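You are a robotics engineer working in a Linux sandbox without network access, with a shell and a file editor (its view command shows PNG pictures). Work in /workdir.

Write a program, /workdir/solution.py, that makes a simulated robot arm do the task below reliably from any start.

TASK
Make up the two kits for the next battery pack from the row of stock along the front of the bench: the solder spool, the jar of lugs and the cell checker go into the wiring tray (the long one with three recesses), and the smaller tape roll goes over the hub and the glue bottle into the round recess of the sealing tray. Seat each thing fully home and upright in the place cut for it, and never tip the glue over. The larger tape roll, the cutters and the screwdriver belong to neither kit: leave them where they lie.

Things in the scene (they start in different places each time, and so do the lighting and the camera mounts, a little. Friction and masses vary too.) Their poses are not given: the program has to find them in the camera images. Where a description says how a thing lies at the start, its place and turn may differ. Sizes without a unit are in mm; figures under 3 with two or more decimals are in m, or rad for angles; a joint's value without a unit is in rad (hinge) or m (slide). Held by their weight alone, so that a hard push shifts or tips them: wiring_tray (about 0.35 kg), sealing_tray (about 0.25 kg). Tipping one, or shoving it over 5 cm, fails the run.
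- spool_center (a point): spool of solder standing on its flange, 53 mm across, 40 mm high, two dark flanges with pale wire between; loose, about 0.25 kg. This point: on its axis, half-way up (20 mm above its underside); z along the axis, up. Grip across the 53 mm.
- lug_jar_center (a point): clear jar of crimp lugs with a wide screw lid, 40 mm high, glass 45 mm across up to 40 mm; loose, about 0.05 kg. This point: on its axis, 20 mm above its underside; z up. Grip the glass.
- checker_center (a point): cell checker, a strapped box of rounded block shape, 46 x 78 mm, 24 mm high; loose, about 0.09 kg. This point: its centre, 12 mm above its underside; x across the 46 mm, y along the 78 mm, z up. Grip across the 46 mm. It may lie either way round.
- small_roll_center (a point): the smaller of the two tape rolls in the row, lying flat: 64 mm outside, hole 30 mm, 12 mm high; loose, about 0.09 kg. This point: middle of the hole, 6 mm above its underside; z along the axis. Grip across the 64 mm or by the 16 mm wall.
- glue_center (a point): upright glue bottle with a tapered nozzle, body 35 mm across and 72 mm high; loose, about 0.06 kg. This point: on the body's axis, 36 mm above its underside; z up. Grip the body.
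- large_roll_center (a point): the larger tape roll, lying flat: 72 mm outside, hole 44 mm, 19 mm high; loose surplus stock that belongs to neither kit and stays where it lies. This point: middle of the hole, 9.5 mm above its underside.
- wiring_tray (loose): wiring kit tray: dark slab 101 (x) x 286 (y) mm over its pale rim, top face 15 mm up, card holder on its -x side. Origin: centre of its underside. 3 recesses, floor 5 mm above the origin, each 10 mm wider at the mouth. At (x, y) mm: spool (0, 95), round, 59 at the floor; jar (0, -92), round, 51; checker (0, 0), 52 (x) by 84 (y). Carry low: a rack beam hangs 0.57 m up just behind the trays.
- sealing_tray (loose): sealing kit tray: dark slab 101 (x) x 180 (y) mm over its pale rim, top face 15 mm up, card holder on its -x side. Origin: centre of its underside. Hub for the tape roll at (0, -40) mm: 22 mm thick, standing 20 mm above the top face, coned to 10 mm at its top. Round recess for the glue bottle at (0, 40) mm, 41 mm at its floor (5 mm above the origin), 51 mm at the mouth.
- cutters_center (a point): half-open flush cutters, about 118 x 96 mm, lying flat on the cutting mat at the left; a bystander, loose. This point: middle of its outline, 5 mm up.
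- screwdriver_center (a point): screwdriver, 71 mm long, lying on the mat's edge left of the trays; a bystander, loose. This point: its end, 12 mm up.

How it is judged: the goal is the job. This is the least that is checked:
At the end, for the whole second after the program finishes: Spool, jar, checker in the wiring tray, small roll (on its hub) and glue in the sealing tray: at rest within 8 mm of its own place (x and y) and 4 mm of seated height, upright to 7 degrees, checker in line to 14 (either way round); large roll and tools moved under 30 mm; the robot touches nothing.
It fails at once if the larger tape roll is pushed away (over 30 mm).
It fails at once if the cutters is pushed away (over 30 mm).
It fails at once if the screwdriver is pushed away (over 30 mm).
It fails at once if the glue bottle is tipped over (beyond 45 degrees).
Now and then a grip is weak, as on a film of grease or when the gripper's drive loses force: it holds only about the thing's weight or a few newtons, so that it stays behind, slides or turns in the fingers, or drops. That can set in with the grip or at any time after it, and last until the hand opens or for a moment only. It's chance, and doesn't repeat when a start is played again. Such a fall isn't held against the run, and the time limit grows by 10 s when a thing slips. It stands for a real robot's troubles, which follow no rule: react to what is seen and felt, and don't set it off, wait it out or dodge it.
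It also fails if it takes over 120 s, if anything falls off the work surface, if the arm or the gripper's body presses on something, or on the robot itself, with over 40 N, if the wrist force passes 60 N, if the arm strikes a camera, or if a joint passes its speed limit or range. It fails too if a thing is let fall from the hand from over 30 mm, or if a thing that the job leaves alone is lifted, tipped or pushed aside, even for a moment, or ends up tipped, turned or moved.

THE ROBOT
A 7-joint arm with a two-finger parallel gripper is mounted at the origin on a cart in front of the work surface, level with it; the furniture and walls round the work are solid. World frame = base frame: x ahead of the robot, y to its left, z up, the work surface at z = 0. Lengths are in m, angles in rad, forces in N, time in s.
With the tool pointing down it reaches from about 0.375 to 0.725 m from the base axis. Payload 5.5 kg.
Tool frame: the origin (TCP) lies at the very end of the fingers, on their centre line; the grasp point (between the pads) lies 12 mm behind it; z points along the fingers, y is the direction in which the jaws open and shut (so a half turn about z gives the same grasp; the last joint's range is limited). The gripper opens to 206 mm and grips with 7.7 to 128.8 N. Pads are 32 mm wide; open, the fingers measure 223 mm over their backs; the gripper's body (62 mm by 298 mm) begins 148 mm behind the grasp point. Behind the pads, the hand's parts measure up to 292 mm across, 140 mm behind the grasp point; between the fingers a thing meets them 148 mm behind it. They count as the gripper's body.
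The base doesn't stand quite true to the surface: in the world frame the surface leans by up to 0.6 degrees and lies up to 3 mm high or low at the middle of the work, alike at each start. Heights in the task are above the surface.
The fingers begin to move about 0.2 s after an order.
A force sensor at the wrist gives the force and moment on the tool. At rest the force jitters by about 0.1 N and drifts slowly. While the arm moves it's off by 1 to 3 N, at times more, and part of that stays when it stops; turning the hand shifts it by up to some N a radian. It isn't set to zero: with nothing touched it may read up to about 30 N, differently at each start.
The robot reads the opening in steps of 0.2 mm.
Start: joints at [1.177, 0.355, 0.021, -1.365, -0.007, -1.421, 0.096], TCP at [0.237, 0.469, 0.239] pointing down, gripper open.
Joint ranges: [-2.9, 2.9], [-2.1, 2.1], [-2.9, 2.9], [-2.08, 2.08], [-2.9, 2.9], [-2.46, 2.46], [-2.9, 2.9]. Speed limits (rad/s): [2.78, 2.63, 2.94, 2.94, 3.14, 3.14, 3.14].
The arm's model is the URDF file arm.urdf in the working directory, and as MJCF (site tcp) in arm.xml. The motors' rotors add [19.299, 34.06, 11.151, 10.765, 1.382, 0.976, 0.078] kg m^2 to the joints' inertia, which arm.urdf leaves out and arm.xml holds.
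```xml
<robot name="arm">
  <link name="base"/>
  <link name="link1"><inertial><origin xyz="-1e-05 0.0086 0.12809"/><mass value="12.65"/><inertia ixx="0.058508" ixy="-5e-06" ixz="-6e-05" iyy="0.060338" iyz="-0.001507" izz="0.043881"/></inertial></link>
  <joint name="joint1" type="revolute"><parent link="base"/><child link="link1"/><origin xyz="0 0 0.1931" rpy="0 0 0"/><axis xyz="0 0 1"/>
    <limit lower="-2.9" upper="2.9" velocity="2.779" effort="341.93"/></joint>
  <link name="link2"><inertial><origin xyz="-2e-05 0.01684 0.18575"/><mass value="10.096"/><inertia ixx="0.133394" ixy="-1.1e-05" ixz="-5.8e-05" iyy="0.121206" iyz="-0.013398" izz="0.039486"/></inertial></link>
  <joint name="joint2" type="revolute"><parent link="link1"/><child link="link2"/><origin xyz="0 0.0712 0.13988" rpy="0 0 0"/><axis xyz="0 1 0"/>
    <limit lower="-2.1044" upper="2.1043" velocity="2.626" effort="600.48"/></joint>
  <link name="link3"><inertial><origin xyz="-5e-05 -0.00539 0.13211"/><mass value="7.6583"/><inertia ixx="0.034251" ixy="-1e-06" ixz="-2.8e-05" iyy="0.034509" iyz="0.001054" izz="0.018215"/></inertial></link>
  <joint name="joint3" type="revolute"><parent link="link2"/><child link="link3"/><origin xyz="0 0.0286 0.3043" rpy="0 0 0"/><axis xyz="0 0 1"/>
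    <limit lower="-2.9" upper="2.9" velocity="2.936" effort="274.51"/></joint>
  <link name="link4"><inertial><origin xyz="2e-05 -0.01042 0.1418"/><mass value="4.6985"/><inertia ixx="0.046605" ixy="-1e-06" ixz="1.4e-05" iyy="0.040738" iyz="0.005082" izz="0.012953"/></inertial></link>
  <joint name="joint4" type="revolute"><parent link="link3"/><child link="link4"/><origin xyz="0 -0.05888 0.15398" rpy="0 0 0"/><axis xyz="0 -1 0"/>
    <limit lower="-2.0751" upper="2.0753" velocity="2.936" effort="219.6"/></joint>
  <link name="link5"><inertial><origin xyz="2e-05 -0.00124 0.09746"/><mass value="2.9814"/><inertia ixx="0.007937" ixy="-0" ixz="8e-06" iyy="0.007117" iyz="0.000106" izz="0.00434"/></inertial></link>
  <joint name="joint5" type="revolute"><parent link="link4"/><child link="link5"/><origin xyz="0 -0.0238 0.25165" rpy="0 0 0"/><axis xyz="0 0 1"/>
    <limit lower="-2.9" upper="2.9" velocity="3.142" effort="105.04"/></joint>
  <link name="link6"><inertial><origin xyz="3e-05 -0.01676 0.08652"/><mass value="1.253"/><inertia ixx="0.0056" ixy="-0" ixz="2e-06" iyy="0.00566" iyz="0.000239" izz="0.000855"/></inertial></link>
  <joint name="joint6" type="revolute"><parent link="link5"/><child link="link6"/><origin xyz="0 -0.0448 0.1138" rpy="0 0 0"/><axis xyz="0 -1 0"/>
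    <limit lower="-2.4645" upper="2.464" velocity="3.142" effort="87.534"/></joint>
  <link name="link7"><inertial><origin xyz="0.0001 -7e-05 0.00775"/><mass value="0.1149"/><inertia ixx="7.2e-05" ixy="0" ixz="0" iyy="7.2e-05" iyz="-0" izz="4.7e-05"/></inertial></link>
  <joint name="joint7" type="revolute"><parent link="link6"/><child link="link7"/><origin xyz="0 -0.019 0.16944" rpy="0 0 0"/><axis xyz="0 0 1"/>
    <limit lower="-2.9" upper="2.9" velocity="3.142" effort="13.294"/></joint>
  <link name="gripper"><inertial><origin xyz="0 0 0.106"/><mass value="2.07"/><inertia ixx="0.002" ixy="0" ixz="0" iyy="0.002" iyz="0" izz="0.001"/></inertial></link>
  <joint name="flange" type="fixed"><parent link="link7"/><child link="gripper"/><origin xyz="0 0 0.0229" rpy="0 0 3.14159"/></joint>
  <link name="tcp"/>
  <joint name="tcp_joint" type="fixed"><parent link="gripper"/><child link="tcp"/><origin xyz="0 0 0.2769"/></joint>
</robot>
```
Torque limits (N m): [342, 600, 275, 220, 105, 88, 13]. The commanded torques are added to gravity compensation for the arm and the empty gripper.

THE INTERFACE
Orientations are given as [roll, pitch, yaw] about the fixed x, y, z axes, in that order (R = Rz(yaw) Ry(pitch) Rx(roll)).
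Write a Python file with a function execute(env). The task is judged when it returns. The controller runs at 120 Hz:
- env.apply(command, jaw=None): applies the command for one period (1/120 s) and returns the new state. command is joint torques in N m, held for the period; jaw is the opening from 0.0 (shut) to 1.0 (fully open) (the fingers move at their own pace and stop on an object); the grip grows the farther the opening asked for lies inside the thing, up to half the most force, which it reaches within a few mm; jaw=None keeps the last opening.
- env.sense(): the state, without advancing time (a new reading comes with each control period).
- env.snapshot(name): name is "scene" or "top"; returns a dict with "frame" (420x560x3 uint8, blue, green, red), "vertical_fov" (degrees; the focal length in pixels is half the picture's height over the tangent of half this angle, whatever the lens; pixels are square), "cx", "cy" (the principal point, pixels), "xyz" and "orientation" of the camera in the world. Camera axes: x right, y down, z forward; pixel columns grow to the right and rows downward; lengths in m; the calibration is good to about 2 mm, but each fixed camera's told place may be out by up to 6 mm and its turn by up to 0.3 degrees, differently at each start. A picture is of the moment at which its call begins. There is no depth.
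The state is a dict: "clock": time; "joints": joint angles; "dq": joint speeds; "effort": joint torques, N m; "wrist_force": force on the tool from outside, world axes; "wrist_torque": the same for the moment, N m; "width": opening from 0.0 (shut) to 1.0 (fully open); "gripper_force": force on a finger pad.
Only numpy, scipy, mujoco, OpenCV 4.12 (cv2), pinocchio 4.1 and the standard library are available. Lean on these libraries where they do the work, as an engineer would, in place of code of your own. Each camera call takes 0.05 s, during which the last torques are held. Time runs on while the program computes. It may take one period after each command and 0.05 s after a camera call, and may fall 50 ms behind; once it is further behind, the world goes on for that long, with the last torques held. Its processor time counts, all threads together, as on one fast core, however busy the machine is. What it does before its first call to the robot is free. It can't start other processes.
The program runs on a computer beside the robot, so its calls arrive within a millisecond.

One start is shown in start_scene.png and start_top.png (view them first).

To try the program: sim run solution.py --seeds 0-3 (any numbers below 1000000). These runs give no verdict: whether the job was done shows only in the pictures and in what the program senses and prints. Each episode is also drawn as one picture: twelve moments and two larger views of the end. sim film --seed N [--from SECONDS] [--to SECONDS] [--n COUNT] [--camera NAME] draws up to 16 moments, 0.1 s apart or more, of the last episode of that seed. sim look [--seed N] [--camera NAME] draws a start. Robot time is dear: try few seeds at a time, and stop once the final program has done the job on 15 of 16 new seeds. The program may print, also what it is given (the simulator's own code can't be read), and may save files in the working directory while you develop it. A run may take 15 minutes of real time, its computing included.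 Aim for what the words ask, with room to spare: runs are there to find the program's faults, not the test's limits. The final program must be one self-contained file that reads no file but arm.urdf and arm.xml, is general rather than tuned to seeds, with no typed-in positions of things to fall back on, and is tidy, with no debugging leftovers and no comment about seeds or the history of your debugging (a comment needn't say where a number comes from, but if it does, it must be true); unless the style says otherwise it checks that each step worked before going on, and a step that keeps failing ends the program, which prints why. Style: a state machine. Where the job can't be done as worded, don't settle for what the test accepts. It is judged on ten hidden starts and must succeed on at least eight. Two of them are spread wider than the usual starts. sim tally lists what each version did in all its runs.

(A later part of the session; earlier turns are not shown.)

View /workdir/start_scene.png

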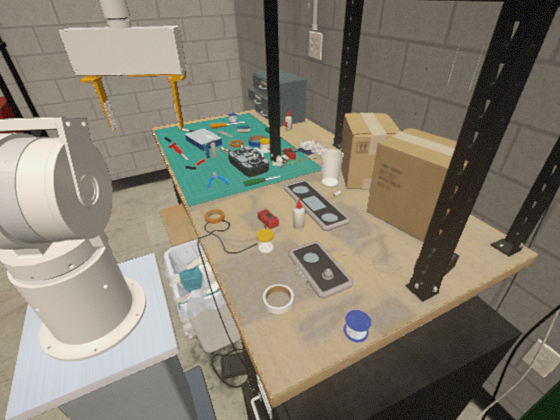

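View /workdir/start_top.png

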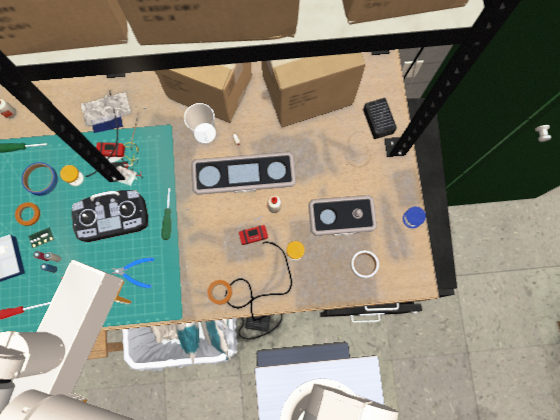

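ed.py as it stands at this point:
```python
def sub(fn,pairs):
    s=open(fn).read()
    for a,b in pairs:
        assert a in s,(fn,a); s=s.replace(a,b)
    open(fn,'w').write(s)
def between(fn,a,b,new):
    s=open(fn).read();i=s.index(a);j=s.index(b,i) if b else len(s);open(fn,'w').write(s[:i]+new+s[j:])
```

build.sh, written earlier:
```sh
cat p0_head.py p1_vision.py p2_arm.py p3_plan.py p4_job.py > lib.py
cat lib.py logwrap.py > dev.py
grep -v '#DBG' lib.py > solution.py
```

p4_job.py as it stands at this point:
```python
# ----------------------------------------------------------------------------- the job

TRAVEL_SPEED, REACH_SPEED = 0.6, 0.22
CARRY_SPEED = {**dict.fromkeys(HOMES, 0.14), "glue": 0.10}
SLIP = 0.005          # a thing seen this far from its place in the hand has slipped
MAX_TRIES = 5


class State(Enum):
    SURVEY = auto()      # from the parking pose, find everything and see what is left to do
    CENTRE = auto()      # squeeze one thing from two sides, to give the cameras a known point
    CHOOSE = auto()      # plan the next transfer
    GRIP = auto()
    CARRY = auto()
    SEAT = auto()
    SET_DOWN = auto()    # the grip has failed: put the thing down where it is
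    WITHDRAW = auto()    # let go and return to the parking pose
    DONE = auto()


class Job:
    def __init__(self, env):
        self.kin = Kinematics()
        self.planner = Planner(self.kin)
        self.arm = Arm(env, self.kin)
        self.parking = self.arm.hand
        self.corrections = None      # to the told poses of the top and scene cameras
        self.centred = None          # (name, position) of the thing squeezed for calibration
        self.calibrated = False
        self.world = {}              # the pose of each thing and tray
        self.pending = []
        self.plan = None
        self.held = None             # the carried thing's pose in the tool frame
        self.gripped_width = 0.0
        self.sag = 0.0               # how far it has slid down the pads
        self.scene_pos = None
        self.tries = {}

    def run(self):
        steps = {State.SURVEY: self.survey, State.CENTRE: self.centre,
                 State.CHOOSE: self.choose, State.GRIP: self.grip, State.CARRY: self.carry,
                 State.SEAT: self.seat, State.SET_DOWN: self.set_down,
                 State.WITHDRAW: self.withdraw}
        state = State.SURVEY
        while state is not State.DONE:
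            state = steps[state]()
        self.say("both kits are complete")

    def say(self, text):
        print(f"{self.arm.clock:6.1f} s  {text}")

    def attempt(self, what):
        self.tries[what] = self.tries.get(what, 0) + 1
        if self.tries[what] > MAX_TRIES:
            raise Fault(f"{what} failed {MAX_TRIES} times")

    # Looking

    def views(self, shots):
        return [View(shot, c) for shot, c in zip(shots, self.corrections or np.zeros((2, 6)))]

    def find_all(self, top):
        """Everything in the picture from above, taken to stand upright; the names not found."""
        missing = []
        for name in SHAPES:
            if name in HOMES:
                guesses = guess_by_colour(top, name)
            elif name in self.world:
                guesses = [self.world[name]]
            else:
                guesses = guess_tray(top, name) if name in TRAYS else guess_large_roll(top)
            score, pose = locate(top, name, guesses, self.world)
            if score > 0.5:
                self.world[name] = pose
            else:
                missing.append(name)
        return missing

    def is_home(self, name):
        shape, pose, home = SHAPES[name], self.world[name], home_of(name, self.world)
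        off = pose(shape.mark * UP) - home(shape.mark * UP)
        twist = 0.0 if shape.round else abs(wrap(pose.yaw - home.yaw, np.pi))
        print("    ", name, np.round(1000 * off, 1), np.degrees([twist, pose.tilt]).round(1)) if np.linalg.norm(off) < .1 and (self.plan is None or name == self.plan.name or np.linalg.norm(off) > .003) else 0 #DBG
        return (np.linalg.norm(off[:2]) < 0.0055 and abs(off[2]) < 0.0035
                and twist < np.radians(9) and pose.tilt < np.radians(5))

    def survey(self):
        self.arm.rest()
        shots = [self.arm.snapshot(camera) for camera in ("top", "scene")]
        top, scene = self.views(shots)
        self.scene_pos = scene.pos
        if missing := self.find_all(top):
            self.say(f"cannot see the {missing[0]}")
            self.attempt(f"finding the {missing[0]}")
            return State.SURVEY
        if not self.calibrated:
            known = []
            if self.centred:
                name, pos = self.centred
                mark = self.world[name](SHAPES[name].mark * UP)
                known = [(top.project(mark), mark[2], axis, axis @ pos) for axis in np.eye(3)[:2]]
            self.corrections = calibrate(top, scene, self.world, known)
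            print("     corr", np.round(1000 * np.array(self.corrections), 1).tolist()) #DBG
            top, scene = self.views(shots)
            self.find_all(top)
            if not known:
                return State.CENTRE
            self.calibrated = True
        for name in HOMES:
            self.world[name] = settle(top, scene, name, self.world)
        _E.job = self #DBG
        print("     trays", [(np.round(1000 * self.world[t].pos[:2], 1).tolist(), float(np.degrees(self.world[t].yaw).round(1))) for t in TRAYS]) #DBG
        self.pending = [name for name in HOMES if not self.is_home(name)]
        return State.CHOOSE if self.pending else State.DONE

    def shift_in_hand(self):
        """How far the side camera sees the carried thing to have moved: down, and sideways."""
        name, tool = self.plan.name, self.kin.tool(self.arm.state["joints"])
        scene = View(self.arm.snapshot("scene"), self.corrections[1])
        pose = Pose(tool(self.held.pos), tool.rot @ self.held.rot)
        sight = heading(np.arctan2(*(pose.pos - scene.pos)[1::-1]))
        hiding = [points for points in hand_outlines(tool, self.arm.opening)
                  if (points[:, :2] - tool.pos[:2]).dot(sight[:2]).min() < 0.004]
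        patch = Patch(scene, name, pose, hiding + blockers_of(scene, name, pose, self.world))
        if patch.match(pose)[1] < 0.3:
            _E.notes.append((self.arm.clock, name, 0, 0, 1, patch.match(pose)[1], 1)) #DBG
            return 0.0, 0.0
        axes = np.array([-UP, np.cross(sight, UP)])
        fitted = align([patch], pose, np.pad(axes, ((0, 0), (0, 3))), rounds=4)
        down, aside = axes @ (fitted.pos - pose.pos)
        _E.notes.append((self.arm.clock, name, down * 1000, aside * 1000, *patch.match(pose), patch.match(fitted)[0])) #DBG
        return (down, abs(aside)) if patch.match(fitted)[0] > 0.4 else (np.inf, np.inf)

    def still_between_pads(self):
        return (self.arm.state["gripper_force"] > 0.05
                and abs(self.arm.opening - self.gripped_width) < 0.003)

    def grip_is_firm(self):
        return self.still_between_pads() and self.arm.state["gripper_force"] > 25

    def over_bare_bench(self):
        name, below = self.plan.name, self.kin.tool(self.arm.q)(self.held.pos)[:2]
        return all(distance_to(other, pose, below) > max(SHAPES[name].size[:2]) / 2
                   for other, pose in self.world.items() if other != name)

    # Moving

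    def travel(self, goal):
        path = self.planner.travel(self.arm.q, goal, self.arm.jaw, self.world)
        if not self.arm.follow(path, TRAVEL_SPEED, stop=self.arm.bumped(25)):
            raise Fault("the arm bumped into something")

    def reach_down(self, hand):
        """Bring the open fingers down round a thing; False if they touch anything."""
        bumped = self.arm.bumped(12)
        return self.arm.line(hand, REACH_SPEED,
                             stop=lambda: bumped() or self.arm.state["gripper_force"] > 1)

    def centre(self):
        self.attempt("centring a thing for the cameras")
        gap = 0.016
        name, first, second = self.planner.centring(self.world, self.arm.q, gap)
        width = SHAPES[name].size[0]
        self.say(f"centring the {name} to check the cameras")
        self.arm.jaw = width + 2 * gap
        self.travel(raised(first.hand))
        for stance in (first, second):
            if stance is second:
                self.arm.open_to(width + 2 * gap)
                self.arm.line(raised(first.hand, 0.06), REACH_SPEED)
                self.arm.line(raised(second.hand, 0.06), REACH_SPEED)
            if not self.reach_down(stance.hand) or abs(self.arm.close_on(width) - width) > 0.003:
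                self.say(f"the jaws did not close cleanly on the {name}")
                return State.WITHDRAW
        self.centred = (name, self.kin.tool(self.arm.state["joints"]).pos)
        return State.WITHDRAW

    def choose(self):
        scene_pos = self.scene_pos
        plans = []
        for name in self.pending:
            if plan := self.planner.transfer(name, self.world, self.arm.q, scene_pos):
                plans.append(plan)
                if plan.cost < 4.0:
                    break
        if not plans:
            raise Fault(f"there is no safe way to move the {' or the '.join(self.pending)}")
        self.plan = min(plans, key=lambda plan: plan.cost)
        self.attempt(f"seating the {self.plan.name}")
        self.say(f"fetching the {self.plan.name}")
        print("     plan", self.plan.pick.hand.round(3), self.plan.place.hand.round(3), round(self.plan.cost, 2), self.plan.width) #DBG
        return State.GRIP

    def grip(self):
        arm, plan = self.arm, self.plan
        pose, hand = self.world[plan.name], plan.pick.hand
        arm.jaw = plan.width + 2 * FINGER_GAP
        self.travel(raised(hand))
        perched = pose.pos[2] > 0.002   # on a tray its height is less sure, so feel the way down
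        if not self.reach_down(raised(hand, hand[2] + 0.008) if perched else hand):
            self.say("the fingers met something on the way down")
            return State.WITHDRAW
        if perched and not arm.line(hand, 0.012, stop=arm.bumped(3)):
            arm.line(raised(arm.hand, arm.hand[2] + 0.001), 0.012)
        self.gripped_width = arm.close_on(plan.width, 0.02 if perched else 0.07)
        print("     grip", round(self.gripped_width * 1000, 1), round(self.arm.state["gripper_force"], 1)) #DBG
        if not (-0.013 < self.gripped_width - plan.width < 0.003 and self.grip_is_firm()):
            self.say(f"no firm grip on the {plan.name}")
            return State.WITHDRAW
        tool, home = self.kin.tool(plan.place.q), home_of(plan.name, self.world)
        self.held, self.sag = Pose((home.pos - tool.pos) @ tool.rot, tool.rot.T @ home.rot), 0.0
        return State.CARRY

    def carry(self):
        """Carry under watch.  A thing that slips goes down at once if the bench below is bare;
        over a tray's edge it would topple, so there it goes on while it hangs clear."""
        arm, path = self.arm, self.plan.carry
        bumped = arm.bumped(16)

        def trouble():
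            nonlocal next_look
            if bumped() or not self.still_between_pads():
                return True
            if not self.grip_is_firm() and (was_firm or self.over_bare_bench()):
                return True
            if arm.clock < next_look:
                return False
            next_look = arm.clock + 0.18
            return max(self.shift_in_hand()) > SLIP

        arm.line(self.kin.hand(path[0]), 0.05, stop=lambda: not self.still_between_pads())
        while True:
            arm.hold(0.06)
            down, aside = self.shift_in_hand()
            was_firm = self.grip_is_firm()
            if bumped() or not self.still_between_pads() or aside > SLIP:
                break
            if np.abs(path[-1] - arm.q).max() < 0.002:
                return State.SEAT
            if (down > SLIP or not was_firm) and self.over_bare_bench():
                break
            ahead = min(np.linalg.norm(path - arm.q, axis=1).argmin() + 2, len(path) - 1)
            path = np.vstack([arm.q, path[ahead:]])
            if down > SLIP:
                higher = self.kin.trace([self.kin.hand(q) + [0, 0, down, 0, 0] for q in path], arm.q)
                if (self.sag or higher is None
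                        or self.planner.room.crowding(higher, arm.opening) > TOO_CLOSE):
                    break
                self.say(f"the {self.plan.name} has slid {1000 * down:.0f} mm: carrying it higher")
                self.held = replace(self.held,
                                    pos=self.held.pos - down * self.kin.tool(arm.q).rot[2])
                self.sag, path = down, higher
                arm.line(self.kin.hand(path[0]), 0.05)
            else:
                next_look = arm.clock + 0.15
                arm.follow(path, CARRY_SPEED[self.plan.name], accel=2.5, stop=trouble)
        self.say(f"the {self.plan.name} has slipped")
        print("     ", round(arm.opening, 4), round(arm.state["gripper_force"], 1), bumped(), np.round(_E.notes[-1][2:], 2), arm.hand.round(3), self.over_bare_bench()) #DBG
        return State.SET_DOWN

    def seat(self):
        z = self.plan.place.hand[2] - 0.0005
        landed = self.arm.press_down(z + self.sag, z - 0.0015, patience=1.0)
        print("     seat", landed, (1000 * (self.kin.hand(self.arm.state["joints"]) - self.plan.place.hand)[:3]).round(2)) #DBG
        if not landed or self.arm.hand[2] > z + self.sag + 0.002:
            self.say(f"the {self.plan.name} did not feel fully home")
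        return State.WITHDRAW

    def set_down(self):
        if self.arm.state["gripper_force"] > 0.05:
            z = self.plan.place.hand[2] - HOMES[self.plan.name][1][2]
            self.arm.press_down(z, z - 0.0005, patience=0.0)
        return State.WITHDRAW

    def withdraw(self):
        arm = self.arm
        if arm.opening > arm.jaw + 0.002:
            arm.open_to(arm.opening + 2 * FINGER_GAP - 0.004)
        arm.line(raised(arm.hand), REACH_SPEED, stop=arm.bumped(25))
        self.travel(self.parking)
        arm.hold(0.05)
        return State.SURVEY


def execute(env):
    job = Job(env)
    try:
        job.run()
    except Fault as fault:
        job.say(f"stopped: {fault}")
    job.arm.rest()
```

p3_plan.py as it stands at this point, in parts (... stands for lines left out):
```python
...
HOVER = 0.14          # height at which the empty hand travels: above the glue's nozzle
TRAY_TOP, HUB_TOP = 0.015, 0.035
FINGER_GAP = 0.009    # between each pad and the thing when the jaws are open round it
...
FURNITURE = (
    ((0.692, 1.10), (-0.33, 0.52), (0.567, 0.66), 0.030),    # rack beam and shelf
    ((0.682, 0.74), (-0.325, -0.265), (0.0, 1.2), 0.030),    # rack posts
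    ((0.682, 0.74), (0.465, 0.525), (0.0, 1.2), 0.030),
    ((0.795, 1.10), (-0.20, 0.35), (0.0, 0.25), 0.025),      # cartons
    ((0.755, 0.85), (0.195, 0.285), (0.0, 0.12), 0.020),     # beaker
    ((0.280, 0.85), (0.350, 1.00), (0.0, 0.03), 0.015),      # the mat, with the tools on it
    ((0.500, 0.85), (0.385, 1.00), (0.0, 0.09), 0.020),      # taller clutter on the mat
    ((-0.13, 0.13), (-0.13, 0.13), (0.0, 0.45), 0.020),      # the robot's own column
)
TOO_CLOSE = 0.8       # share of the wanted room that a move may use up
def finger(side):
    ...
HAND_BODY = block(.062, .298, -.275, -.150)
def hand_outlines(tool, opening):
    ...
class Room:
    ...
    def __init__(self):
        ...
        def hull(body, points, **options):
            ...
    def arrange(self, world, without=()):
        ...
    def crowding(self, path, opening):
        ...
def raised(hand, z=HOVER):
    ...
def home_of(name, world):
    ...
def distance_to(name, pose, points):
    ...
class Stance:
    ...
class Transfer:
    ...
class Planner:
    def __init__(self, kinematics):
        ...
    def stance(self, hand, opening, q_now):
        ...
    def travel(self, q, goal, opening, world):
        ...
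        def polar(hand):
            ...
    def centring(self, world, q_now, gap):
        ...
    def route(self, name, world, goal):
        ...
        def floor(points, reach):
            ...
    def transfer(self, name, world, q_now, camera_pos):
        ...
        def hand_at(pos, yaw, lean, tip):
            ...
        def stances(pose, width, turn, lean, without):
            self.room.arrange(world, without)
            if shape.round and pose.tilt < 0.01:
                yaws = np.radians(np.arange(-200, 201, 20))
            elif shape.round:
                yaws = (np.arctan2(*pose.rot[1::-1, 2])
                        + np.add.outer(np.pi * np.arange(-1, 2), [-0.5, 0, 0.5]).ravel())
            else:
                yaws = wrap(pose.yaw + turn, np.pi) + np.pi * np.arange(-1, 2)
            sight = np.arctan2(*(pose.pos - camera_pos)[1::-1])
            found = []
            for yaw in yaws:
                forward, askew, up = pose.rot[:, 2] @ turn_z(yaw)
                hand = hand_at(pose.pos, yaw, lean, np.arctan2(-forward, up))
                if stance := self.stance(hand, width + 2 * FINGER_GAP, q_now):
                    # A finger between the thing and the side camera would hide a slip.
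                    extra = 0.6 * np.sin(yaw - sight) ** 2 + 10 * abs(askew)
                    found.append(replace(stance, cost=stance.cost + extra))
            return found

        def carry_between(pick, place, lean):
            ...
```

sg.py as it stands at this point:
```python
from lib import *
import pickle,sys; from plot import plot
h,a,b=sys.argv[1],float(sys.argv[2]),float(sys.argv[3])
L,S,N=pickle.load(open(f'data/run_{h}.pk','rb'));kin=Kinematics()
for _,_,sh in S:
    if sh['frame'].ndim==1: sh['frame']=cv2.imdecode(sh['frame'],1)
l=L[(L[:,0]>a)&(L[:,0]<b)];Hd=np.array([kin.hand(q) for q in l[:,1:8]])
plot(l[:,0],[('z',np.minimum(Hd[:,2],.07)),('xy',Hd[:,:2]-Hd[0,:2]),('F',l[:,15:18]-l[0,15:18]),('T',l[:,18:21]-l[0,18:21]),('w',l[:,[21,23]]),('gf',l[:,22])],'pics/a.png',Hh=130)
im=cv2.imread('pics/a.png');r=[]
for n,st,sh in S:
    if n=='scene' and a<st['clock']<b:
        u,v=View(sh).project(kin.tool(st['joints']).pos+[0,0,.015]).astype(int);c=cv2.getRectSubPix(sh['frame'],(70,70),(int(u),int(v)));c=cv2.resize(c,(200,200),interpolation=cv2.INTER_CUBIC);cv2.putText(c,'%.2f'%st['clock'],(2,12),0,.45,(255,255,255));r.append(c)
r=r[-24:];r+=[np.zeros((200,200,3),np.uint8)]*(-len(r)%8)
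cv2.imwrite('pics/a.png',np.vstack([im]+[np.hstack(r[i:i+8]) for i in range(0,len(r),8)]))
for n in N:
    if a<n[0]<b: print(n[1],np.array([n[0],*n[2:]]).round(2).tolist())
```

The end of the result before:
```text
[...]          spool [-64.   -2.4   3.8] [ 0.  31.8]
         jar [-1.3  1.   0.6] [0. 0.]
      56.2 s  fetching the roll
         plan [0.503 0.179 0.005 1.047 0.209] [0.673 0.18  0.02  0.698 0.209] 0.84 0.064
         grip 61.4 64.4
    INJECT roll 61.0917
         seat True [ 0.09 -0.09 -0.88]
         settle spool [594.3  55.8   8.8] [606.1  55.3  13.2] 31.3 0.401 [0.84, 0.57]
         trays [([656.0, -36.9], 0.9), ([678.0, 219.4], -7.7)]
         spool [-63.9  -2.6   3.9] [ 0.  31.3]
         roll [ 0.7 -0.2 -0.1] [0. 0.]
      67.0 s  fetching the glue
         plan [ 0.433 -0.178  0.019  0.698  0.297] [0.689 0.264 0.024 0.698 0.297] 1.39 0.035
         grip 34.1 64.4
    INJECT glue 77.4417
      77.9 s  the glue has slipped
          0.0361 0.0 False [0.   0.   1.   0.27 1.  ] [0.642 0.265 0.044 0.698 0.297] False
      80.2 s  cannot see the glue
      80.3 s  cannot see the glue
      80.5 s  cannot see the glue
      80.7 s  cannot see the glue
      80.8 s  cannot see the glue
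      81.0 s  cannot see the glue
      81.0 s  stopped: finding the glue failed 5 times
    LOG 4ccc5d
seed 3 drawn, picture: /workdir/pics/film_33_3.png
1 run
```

```bash
cd /workdir; cat > last.py <<'E'
from lib import *
import pickle,sys
L,S,N=pickle.load(open(f'data/run_{sys.argv[1]}.pk','rb'))
ii=[i for i,x in enumerate(S) if x[0]=='top'];rows=[]
for t in map(float,sys.argv[3:]):
    i=min(ii,key=lambda i:abs(S[i][1]['clock']-t));r=[]
    for n,st,sh in S[i:i+2]:
        sh=dict(sh,frame=cv2.imdecode(sh['frame'],1));u,v=View(sh).project(np.array([*eval(sys.argv[2]),.02]))
        r.append(cv2.resize(cv2.getRectSubPix(sh['frame'],(160,100),(int(u),int(v))),None,fx=5,fy=5,interpolation=cv2.INTER_CUBIC))
    rows.append(np.hstack(r))
cv2.imwrite('pics/b.png',np.vstack(rows))
E
python3 last.py 4ccc5d .65,.13 26 81; python3 sg.py 4ccc5d 22 25
```

View /workdir/pics/b.png

View /workdir/pics/a.png

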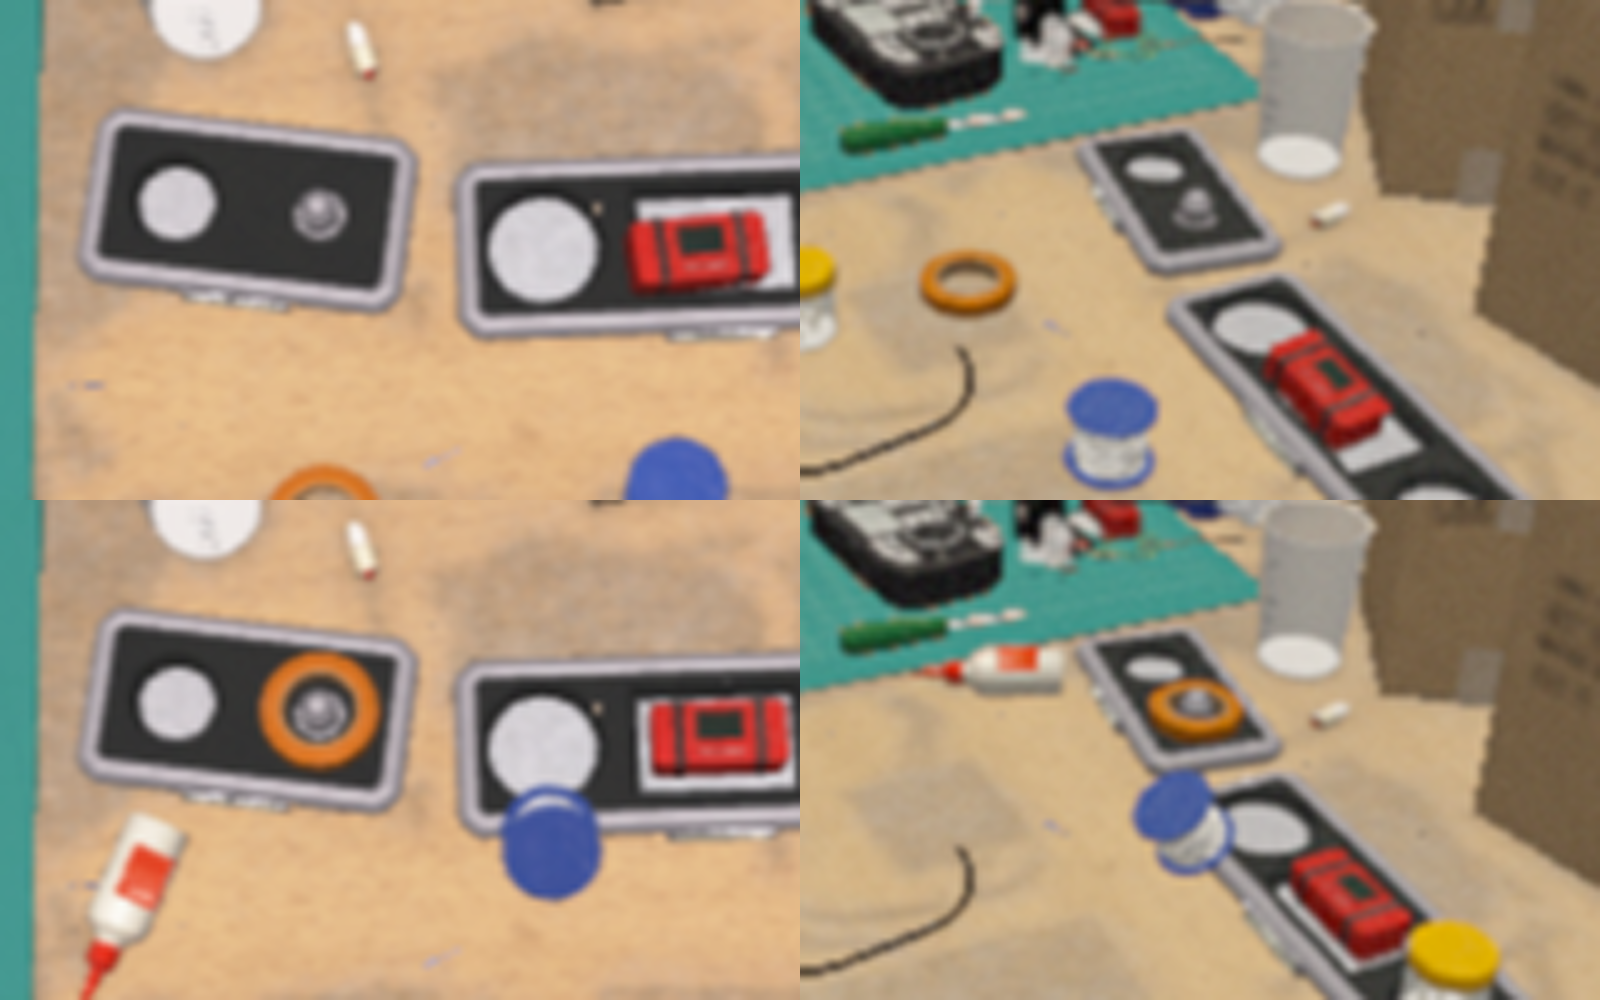

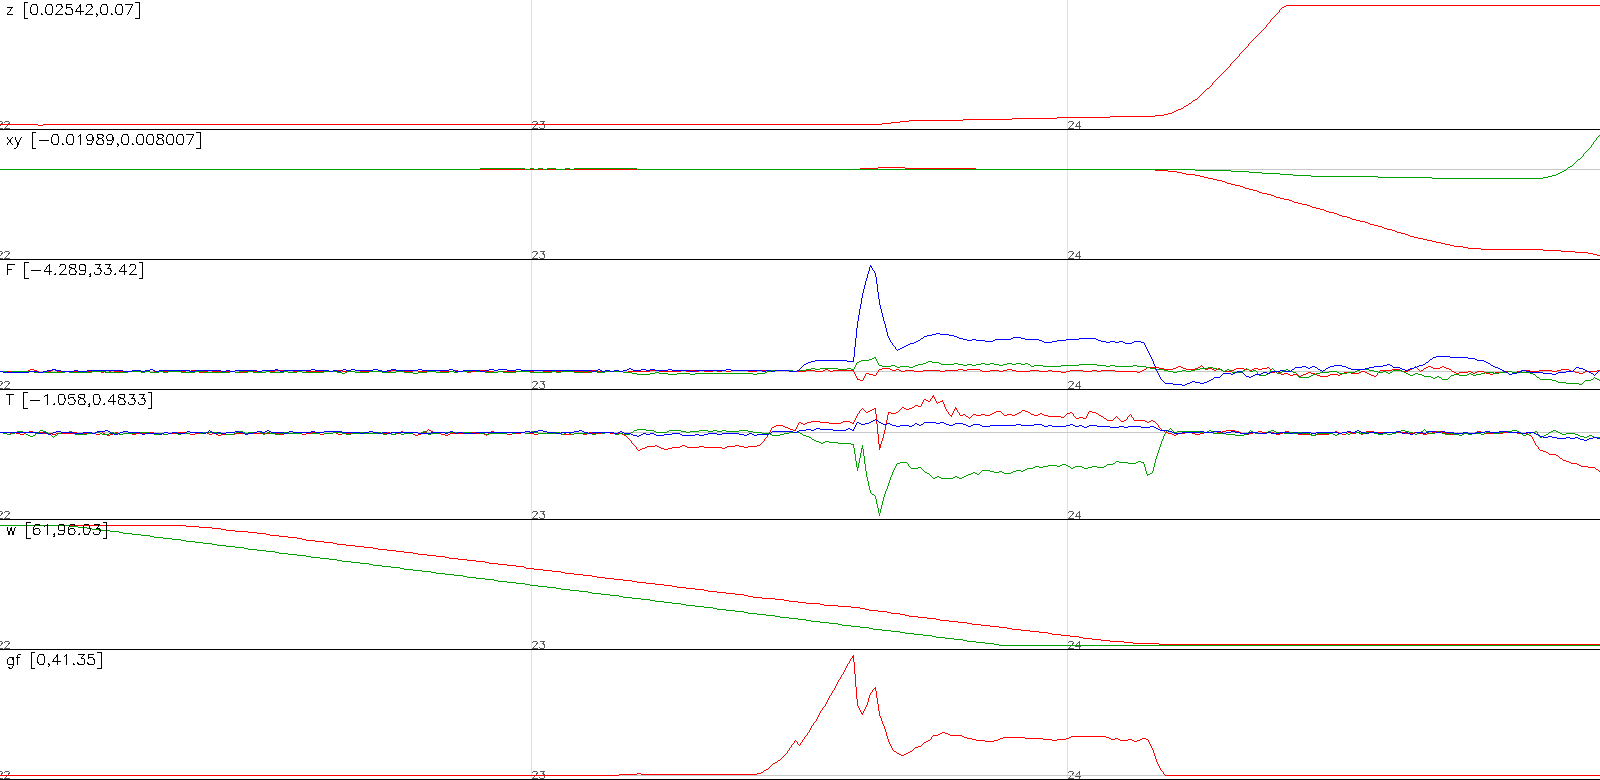

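```bash
cd /workdir; python3 - <<'E'
from ed import *
sub('p4_job.py',[("""        perched = pose.pos[2] > 0.002   # on a tray its height is less sure, so feel the way down
""","""        perched = pose.pos[2] > 0.002   # on a tray its height is less sure: feel the way down
"""),("if perched and not arm.line(hand, 0.012, stop=arm.bumped(3)):","if perched and not arm.line(raised(hand, hand[2] - 0.002), 0.012, stop=arm.bumped(3)):"),
("z - 0.0015, patience","z - 0.003, patience")])
sub('p3_plan.py',[("0.6 * np.sin(yaw - sight)","1.0 * np.sin(yaw - sight)")])
sub('p4_job.py',[("plan.cost < 4.0","plan.cost < 5.0")])
E
sh build.sh
cat > post.py <<'E'
from lib import *
import pickle,sys,re
txt=open(sys.argv[1]).read();ims=[]
for seed,h in re.findall(r'seed (\d+): .*?LOG (\w+)',txt,re.S):
    L,S,N=pickle.load(open(f'data/run_{h}.pk','rb'));T=[x[2] for x in S if x[0]=='top']
    a,b=[View(dict(x,frame=cv2.imdecode(x['frame'],1))) for x in (T[0],T[-1])]
    mv=[]
    for n in ('large roll',)+TRAYS:
        p=locate(a,n,guess_large_roll(a) if n=='large roll' else guess_tray(a,n),{})[1];mv.append(p)
    r=locate(b,'large roll',[mv[0]],{})[1]
    X,Y=np.meshgrid(np.arange(.8,.28,-.002),np.arange(.5,-.38,-.002),indexing='ij');uv=a.project(np.stack([X,Y,X*0+.015],-1)).astype(np.float32)
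    A,B=[cv2.remap(v.frame,uv,None,cv2.INTER_CUBIC) for v in(a,b)]
    d=cv2.absdiff(A,B).max(2)[:150,:80];d2=cv2.absdiff(A,B).max(2)[150:,:80]
    F=L[:,15:18]
    print(seed,'roll moved %.1f'%(1000*np.linalg.norm(r.pos-mv[0].pos)),'matdiff',(d>40).sum(),(d2>40).sum(),' '.join('%s vis%.2f/%.2f d%.1f a%.1f'%(n[:2],np.min(A_[:,3]),np.median(A_[:,3]),abs(A_[:,0]).max(),abs(A_[:,1]).max()) for n in HOMES if len(A_:=np.array([x[2:] for x in N if x[1]==n]))))
    cv2.putText(B,seed,(3,15),0,.5,(255,255,255));ims.append(B)
ims+=[ims[0]*0]*(-len(ims)%4)
cv2.imwrite('pics/end.png',np.vstack([np.hstack(ims[i:i+4]) for i in range(0,len(ims),4)]))
E
sim run dev.py --seeds 4-9 > o1.txt; grep -v -E "corr|trays|drawn" o1.txt; python3 post.py o1.txt
```

```text
seed 4: ran (75.87 s, 2.48 s of it while the program computed)
  peaks (forces smoothed over 0.04 s; joint_speed as a share of its limit): {'wrist_N': 16.23, 'joint_speed': 0.65}
  printed:
       0.1 s  centring the spool to check the cameras
       9.8 s  fetching the checker
         plan [ 0.452  0.07   0.014 -1.165  0.122] [ 0.67   0.119  0.019 -0.104  0.122] 2.66 0.078
         grip 73.7 64.4
      14.4 s  the checker has slipped
          0.074 21.2 False [ 0.53 -0.86  0.89  0.67  0.9 ] [ 0.451  0.066  0.039 -1.163  0.122] True
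      19.4 s  fetching the checker
         plan [ 0.452  0.066  0.014 -1.162  0.122] [ 0.67   0.119  0.019 -0.104  0.122] 2.66 0.078
         grip 73.7 64.4
         seat True [ 0.04  0.12 -0.75]
         checker [0.5 0.1 0.7] [0.2 0. ]
      30.9 s  fetching the spool
         plan [0.523 0.227 0.019 1.047 0.297] [0.682 0.215 0.024 0.698 0.297] 1.35 0.053
         grip 52.3 64.4
         seat True [ 0.17 -0.11 -0.66]
         spool [-0.1 -0.4  0. ] [0. 0.]
      40.6 s  fetching the jar
         plan [ 0.353 -0.303  0.016  1.047  0.122] [0.661 0.029 0.021 0.698 0.122] 0.93 0.045
         grip 44.3 64.4
         seat True [ 0.09 -0.02 -0.85]
         jar [ 0.1  0.1 -0. ] [0. 0.]
      53.3 s  fetching the roll
         plan [ 0.578 -0.252  0.004  0.349  0.122] [ 0.509 -0.137  0.019  0.698  0.122] 0.73 0.064
         grip 61.2 64.4
         seat True [-0.02 -0.01  0.6 ]
         roll [0.  0.8 0.2] [0. 0.]
      64.5 s  fetching the glue
         plan [0.546 0.08  0.014 1.047 0.   ] [ 0.519 -0.058  0.019  1.047  0.   ] 0.1 0.035
         grip 34.1 64.4
         seat True [-0.03  0.25 -0.  ]
         settle glue [518.7 -57.    4.5] [526.  -50.2   5.6] 7.6 0.019 [0.88, 0.81]
         glue [-0.4  0.5 -0.5] [0. 0.]
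      74.0 s  both kits are complete
    LOG b2ed8b
seed 5: ran (66.63 s, 2.34 s of it while the program computed)
  peaks (forces smoothed over 0.04 s; joint_speed as a share of its limit): {'wrist_N': 20.85, 'joint_speed': 0.65}
  printed:
       0.1 s  centring the spool to check the cameras
       9.9 s  fetching the checker
         plan [ 0.602 -0.1    0.014  1.62  -0.122] [ 0.482 -0.11   0.019  1.518 -0.122] 1.23 0.046
         grip 35.4 64.4
         seat True [0.03 0.28 0.62]
         checker [-0.1  0.6  1.9] [0.2 0. ]
      20.1 s  fetching the spool
         plan [0.459 0.13  0.014 1.047 0.   ] [ 0.487 -0.014  0.019  1.047  0.   ] 0.11 0.053
         grip 52.3 64.4
         seat True [ 0.02  0.12 -0.29]
         spool [-0.5 -0.1 -0.1] [0. 0.]
      29.3 s  fetching the jar
         plan [ 0.59  -0.263  0.016  0.349  0.122] [ 0.478 -0.199  0.021  1.047  0.122] 0.74 0.045
         grip 44.3 64.4
         seat True [-0.18  0.    0.72]
         jar [-0.7 -0.2  1.7] [0. 0.]
      41.7 s  fetching the roll
         plan [ 0.366 -0.218  0.004  0.698  0.122] [0.642 0.039 0.019 0.698 0.122] 1.33 0.064
         grip 61.9 64.4
         seat True [ 0.08 -0.01 -0.83]
         roll [-0.3 -0.2 -0. ] [0. 0.]
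      55.1 s  fetching the glue
         plan [0.58  0.243 0.016 0.698 0.122] [0.659 0.119 0.021 0.698 0.122] 0.81 0.035
         grip 34.1 64.4
         seat True [ 0.09  0.07 -0.48]
         glue [ 0.2  0.1 -0.5] [0. 0.]
      64.8 s  both kits are complete
    LOG 9af8ba
seed 6: ran (80.44 s, 2.66 s of it while the program computed)
  peaks (forces smoothed over 0.04 s; joint_speed as a share of its limit): {'wrist_N': 12.7, 'joint_speed': 0.65}
  printed:
       0.1 s  centring the jar to check the cameras
      10.7 s  fetching the checker
         plan [ 0.425 -0.03   0.014  1.501  0.122] [ 0.67   0.1    0.019 -0.026  0.122] 2.28 0.078
         grip 73.7 64.4
         seat True [ 0.09  0.13 -0.73]
         checker [-0.7  1.3  1.6] [0.5 0. ]
      23.1 s  fetching the spool
         plan [0.399 0.255 0.017 1.396 0.209] [0.674 0.196 0.022 0.698 0.209] 1.69 0.053
         grip 52.3 64.4
         seat True [ 0.13 -0.09 -1.29]
         spool [-1.2  1.6 -0.5] [0. 0.]
      33.9 s  fetching the jar
         plan [ 0.422 -0.152  0.017  1.047  0.209] [0.67  0.01  0.022 0.698 0.209] 1.32 0.045
         grip 44.3 64.4
         seat True [ 0.11 -0.14 -0.83]
         jar [0.2 1.5 0.3] [0. 0.]
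      45.5 s  fetching the roll
         plan [0.508 0.185 0.004 1.047 0.122] [ 0.589 -0.194  0.019  0.349  0.122] 0.78 0.064
         grip 61.9 64.4
         seat True [ 0.09 -0.1  -0.93]
         roll [0.  0.5 0.7] [0. 0.]
      58.2 s  fetching the glue
         plan [0.551 0.054 0.014 1.047 0.   ] [ 0.594 -0.114  0.019  1.047  0.   ] 0.26 0.035
         grip 34.1 64.4
      62.9 s  the glue has slipped
          0.0341 64.4 False [-5.99  1.23  0.4   1.    0.37] [ 0.577 -0.026  0.039  1.047  0.   ] True
         settle glue [576.7 -20.2   0.8] [568.4 -26.3   1.7] 7.6 -0.09 [0.88, 0.55]
         glue [-17.3  94.2  -5. ] [0. 0.]
      67.6 s  fetching the glue
         plan [ 0.576 -0.02   0.014  0.     0.   ] [ 0.594 -0.114  0.019  1.047  0.   ] 1.75 0.035
         grip 34.1 64.4
         seat True [ 0.01  0.06 -0.09]
         glue [0.2 1.3 0. ] [0. 0.]
      78.6 s  both kits are complete
    LOG df10ac
seed 7: ran (75.43 s, 2.36 s of it while the program computed)
  peaks (forces smoothed over 0.04 s; joint_speed as a share of its limit): {'wrist_N': 13.25, 'joint_speed': 0.65}
  printed:
       0.1 s  centring the spool to check the cameras
      10.3 s  fetching the checker
         plan [ 0.463 -0.136  0.015  2.319  0.209] [ 0.692 -0.047  0.02  -0.065  0.209] 3.47 0.078
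         grip 73.5 64.4
         seat True [ 0.13  0.05 -0.75]
         checker [ 1.7 -0.1  1.3] [0.7 0. ]
      23.7 s  fetching the spool
         plan [ 0.431 -0.011  0.017  1.396  0.209] [0.7   0.048 0.022 0.    0.209] 2.62 0.053
         grip 52.3 64.4
         seat True [ 0.11  0.12 -1.04]
         spool [ 0.4 -0.1 -0.4] [0. 0.]
      35.7 s  fetching the jar
         plan [ 0.345  0.269  0.019  1.396 -0.297] [ 0.689 -0.142  0.024  2.443 -0.297] 2.82 0.045
         grip 44.3 64.4
         seat True [ 0.13 -0.01 -2.26]
         jar [ 0.1 -0.6  0.5] [0. 0.]
      50.4 s  fetching the roll
         plan [ 0.537 -0.253  0.004  0.698  0.122] [0.641 0.171 0.019 0.698 0.122] 0.56 0.064
         grip 61.4 64.4
         seat True [ 0.   -0.02  0.34]
         roll [ 0.1 -0.1  0. ] [0. 0.]
      63.4 s  fetching the glue
         plan [0.433 0.16  0.016 1.047 0.122] [0.631 0.253 0.021 1.047 0.122] 0.48 0.035
         grip 34.1 64.4
      69.6 s  the glue has slipped
          0.0341 64.4 False [-1.92  1.02  0.46  0.99  0.4 ] [0.631 0.253 0.041 1.047 0.122] False
         settle glue [630.4 250.2   4.1] [623.  243.    5.1] 7.3 0.033 [0.86, 0.7]
         glue [ 0.5 -0.1 -0.9] [0. 0.]
      73.6 s  both kits are complete
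    LOG 79c299
seed 8: ran (75.63 s, 2.38 s of it while the program computed)
  peaks (forces smoothed over 0.04 s; joint_speed as a share of its limit): {'wrist_N': 8.83, 'joint_speed': 0.65}
  printed:
       0.1 s  centring the jar to check the cameras
       9.8 s  fetching the checker
         plan [ 0.436 -0.259  0.012 -1.454  0.   ] [ 0.605  0.133  0.017 -1.502  0.   ] 1.04 0.046
         grip 35.6 64.4
      14.0 s  the checker has slipped
          0.0359 12.0 False [-0.41 -0.75  0.93  0.42  0.94] [ 0.436 -0.259  0.022 -1.454 -0.   ] True
         settle glue [466.4  60.   -0.5] [477.   76.2   2.1] 14.5 0.039 [0.88, 0.76]
      18.2 s  fetching the checker
         plan [ 0.436 -0.259  0.012 -1.444  0.   ] [ 0.605  0.133  0.017 -1.501  0.   ] 1.06 0.046
         grip 35.6 64.4
         seat True [ 0.04 -0.03 -0.04]
         settle glue [466.4  60.   -0.7] [472.8  71.8   0.6] 10.0 0.03 [0.88, 0.77]
         checker [0.  0.9 1.2] [0.8 0. ]
      30.4 s  fetching the spool
         plan [0.451 0.279 0.014 1.047 0.   ] [0.598 0.228 0.019 1.047 0.   ] 0.09 0.053
         grip 52.3 64.4
      35.0 s  the spool has slid 7 mm: carrying it higher
         seat True [-0.01  0.25  7.16]
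         settle glue [ 4.664e+02  6.000e+01 -4.000e-01] [476.3  77.4   2.3] 15.0 0.031 [0.88, 0.75]
         spool [ 0.3  0.5 -0.4] [0. 0.]
      39.7 s  fetching the jar
         plan [0.382 0.184 0.014 1.047 0.   ] [0.611 0.041 0.019 1.047 0.   ] 0.66 0.045
         grip 44.3 64.4
         seat True [ 0.05 -0.11 -1.31]
         settle glue [466.5  60.   -0.7] [473.1  71.5   0.6] 9.9 0.033 [0.88, 0.77]
         jar [ 0.6 -0.9  0.8] [0. 0.]
      50.1 s  fetching the roll
         plan [ 0.5   -0.021  0.004  1.047  0.122] [ 0.627 -0.184  0.019  0.     0.122] 1.09 0.064
         grip 61.2 64.4
         seat True [ 0.08 -0.11 -0.75]
         roll [ 0.9 -1.4  0.4] [0. 0.]
      62.2 s  fetching the glue
         plan [0.468 0.063 0.016 1.047 0.122] [ 0.633 -0.104  0.021  0.     0.122] 1.3 0.035
         grip 34.1 64.4
         seat True [ 0.09  0.   -0.97]
         glue [ 0.7 -1.4  0.3] [0. 0.]
      73.8 s  both kits are complete
    LOG 412a32
seed 9: ran (68.53 s, 2.34 s of it while the program computed)
  peaks (forces smoothed over 0.04 s; joint_speed as a share of its limit): {'wrist_N': 40.21, 'joint_speed': 0.65}
  printed:
       0.1 s  centring the jar to check the cameras
      10.5 s  fetching the checker
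         plan [ 0.42  -0.18   0.014  1.43   0.122] [ 0.661 -0.055  0.019  0.063  0.122] 2.07 0.078
         grip 73.7 64.4
         seat True [ 0.13  0.02 -0.77]
         settle glue [454.9 265.1  -1.6] [457.2 274.6  -0.6] 7.4 0.01 [0.88, 0.72]
         checker [ 0.3 -0.1  2. ] [0.2 0. ]
      22.5 s  fetching the spool
         plan [0.542 0.291 0.016 1.047 0.122] [0.655 0.041 0.021 0.698 0.122] 1.35 0.053
         grip 52.3 64.4
         seat True [ 0.08 -0.05 -0.84]
         spool [-0.9 -0.6  0.3] [0. 0.]
      32.9 s  fetching the jar
         plan [ 0.555 -0.136  0.019  0.698  0.297] [ 0.671 -0.147  0.024  0.     0.297] 2.26 0.045
         grip 44.3 64.4
         seat True [ 0.16 -0.11 -0.44]
         jar [ 0.2 -0.4  0.3] [0. 0.]
      45.3 s  fetching the roll
         plan [0.448 0.12  0.005 1.396 0.209] [0.672 0.153 0.02  0.698 0.209] 0.98 0.064
         grip 61.4 64.4
         seat True [-0.5   1.12  6.86]
      54.4 s  the roll did not feel fully home
         roll [ 1.5 -3.2  0.1] [0. 0.]
      56.6 s  fetching the glue
         plan [0.456 0.268 0.016 1.047 0.122] [0.662 0.233 0.021 0.698 0.122] 1.01 0.035
         grip 34.1 64.4
         seat True [ 0.09 -0.04 -0.93]
         settle glue [659.2 230.5   3.8] [652.8 232.4   3.9] 4.8 0.031 [0.87, 0.72]
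         roll [ 1.5 -3.2  0.2] [0. 0.]
         glue [ 0.  -0.1 -1.2] [0. 0.]
      66.8 s  both kits are complete
    LOG c618e6
6 run
4 roll moved 0.1 matdiff 0 134 ch vis0.02/0.42 d1.4 a2.5 sp vis0.62/0.71 d0.9 a1.3 ja vis0.63/0.72 d1.4 a2.4 ro vis0.67/0.71 d0.5 a1.1 gl vis0.99/1.00 d1.1 a0.9
5 roll moved 0.0 matdiff 0 179 ch vis0.42/0.49 d1.2 a1.3 sp vis0.81/0.87 d0.2 a0.9 ja vis0.62/0.81 d0.4 a0.6 ro vis0.34/0.73 d0.7 a1.0 gl vis0.36/0.69 d1.3 a1.8
6 roll moved 0.1 matdiff 0 145 ch vis0.33/0.66 d2.5 a3.3 sp vis0.64/0.75 d1.6 a3.4 ja vis0.65/0.69 d1.6 a2.2 ro vis0.56/0.65 d1.7 a1.7 gl vis0.00/0.99 d6.1 a1.7
7 roll moved 0.0 matdiff 0 182 ch vis0.01/0.42 d1.0 a3.1 sp vis0.15/0.66 d1.6 a0.6 ja vis0.10/0.36 d2.1 a2.7 ro vis0.64/0.70 d0.8 a0.8 gl vis0.92/0.96 d2.3 a1.1
8 roll moved 0.0 matdiff 0 187 ch vis0.37/0.39 d1.7 a1.2 sp vis0.76/0.82 d7.4 a0.8 ja vis0.63/0.77 d1.9 a2.2 ro vis0.46/0.63 d1.1 a1.2 gl vis0.00/0.45 d1.5 a0.7
9 roll moved 0.1 matdiff 0 129 ch vis0.27/0.71 d1.8 a1.3 sp vis0.72/0.76 d1.3 a2.0 ja vis0.03/0.22 d0.8 a2.2 ro vis0.68/0.74 d1.1 a1.7 gl vis0.64/0.82 d1.2 a1.9
```

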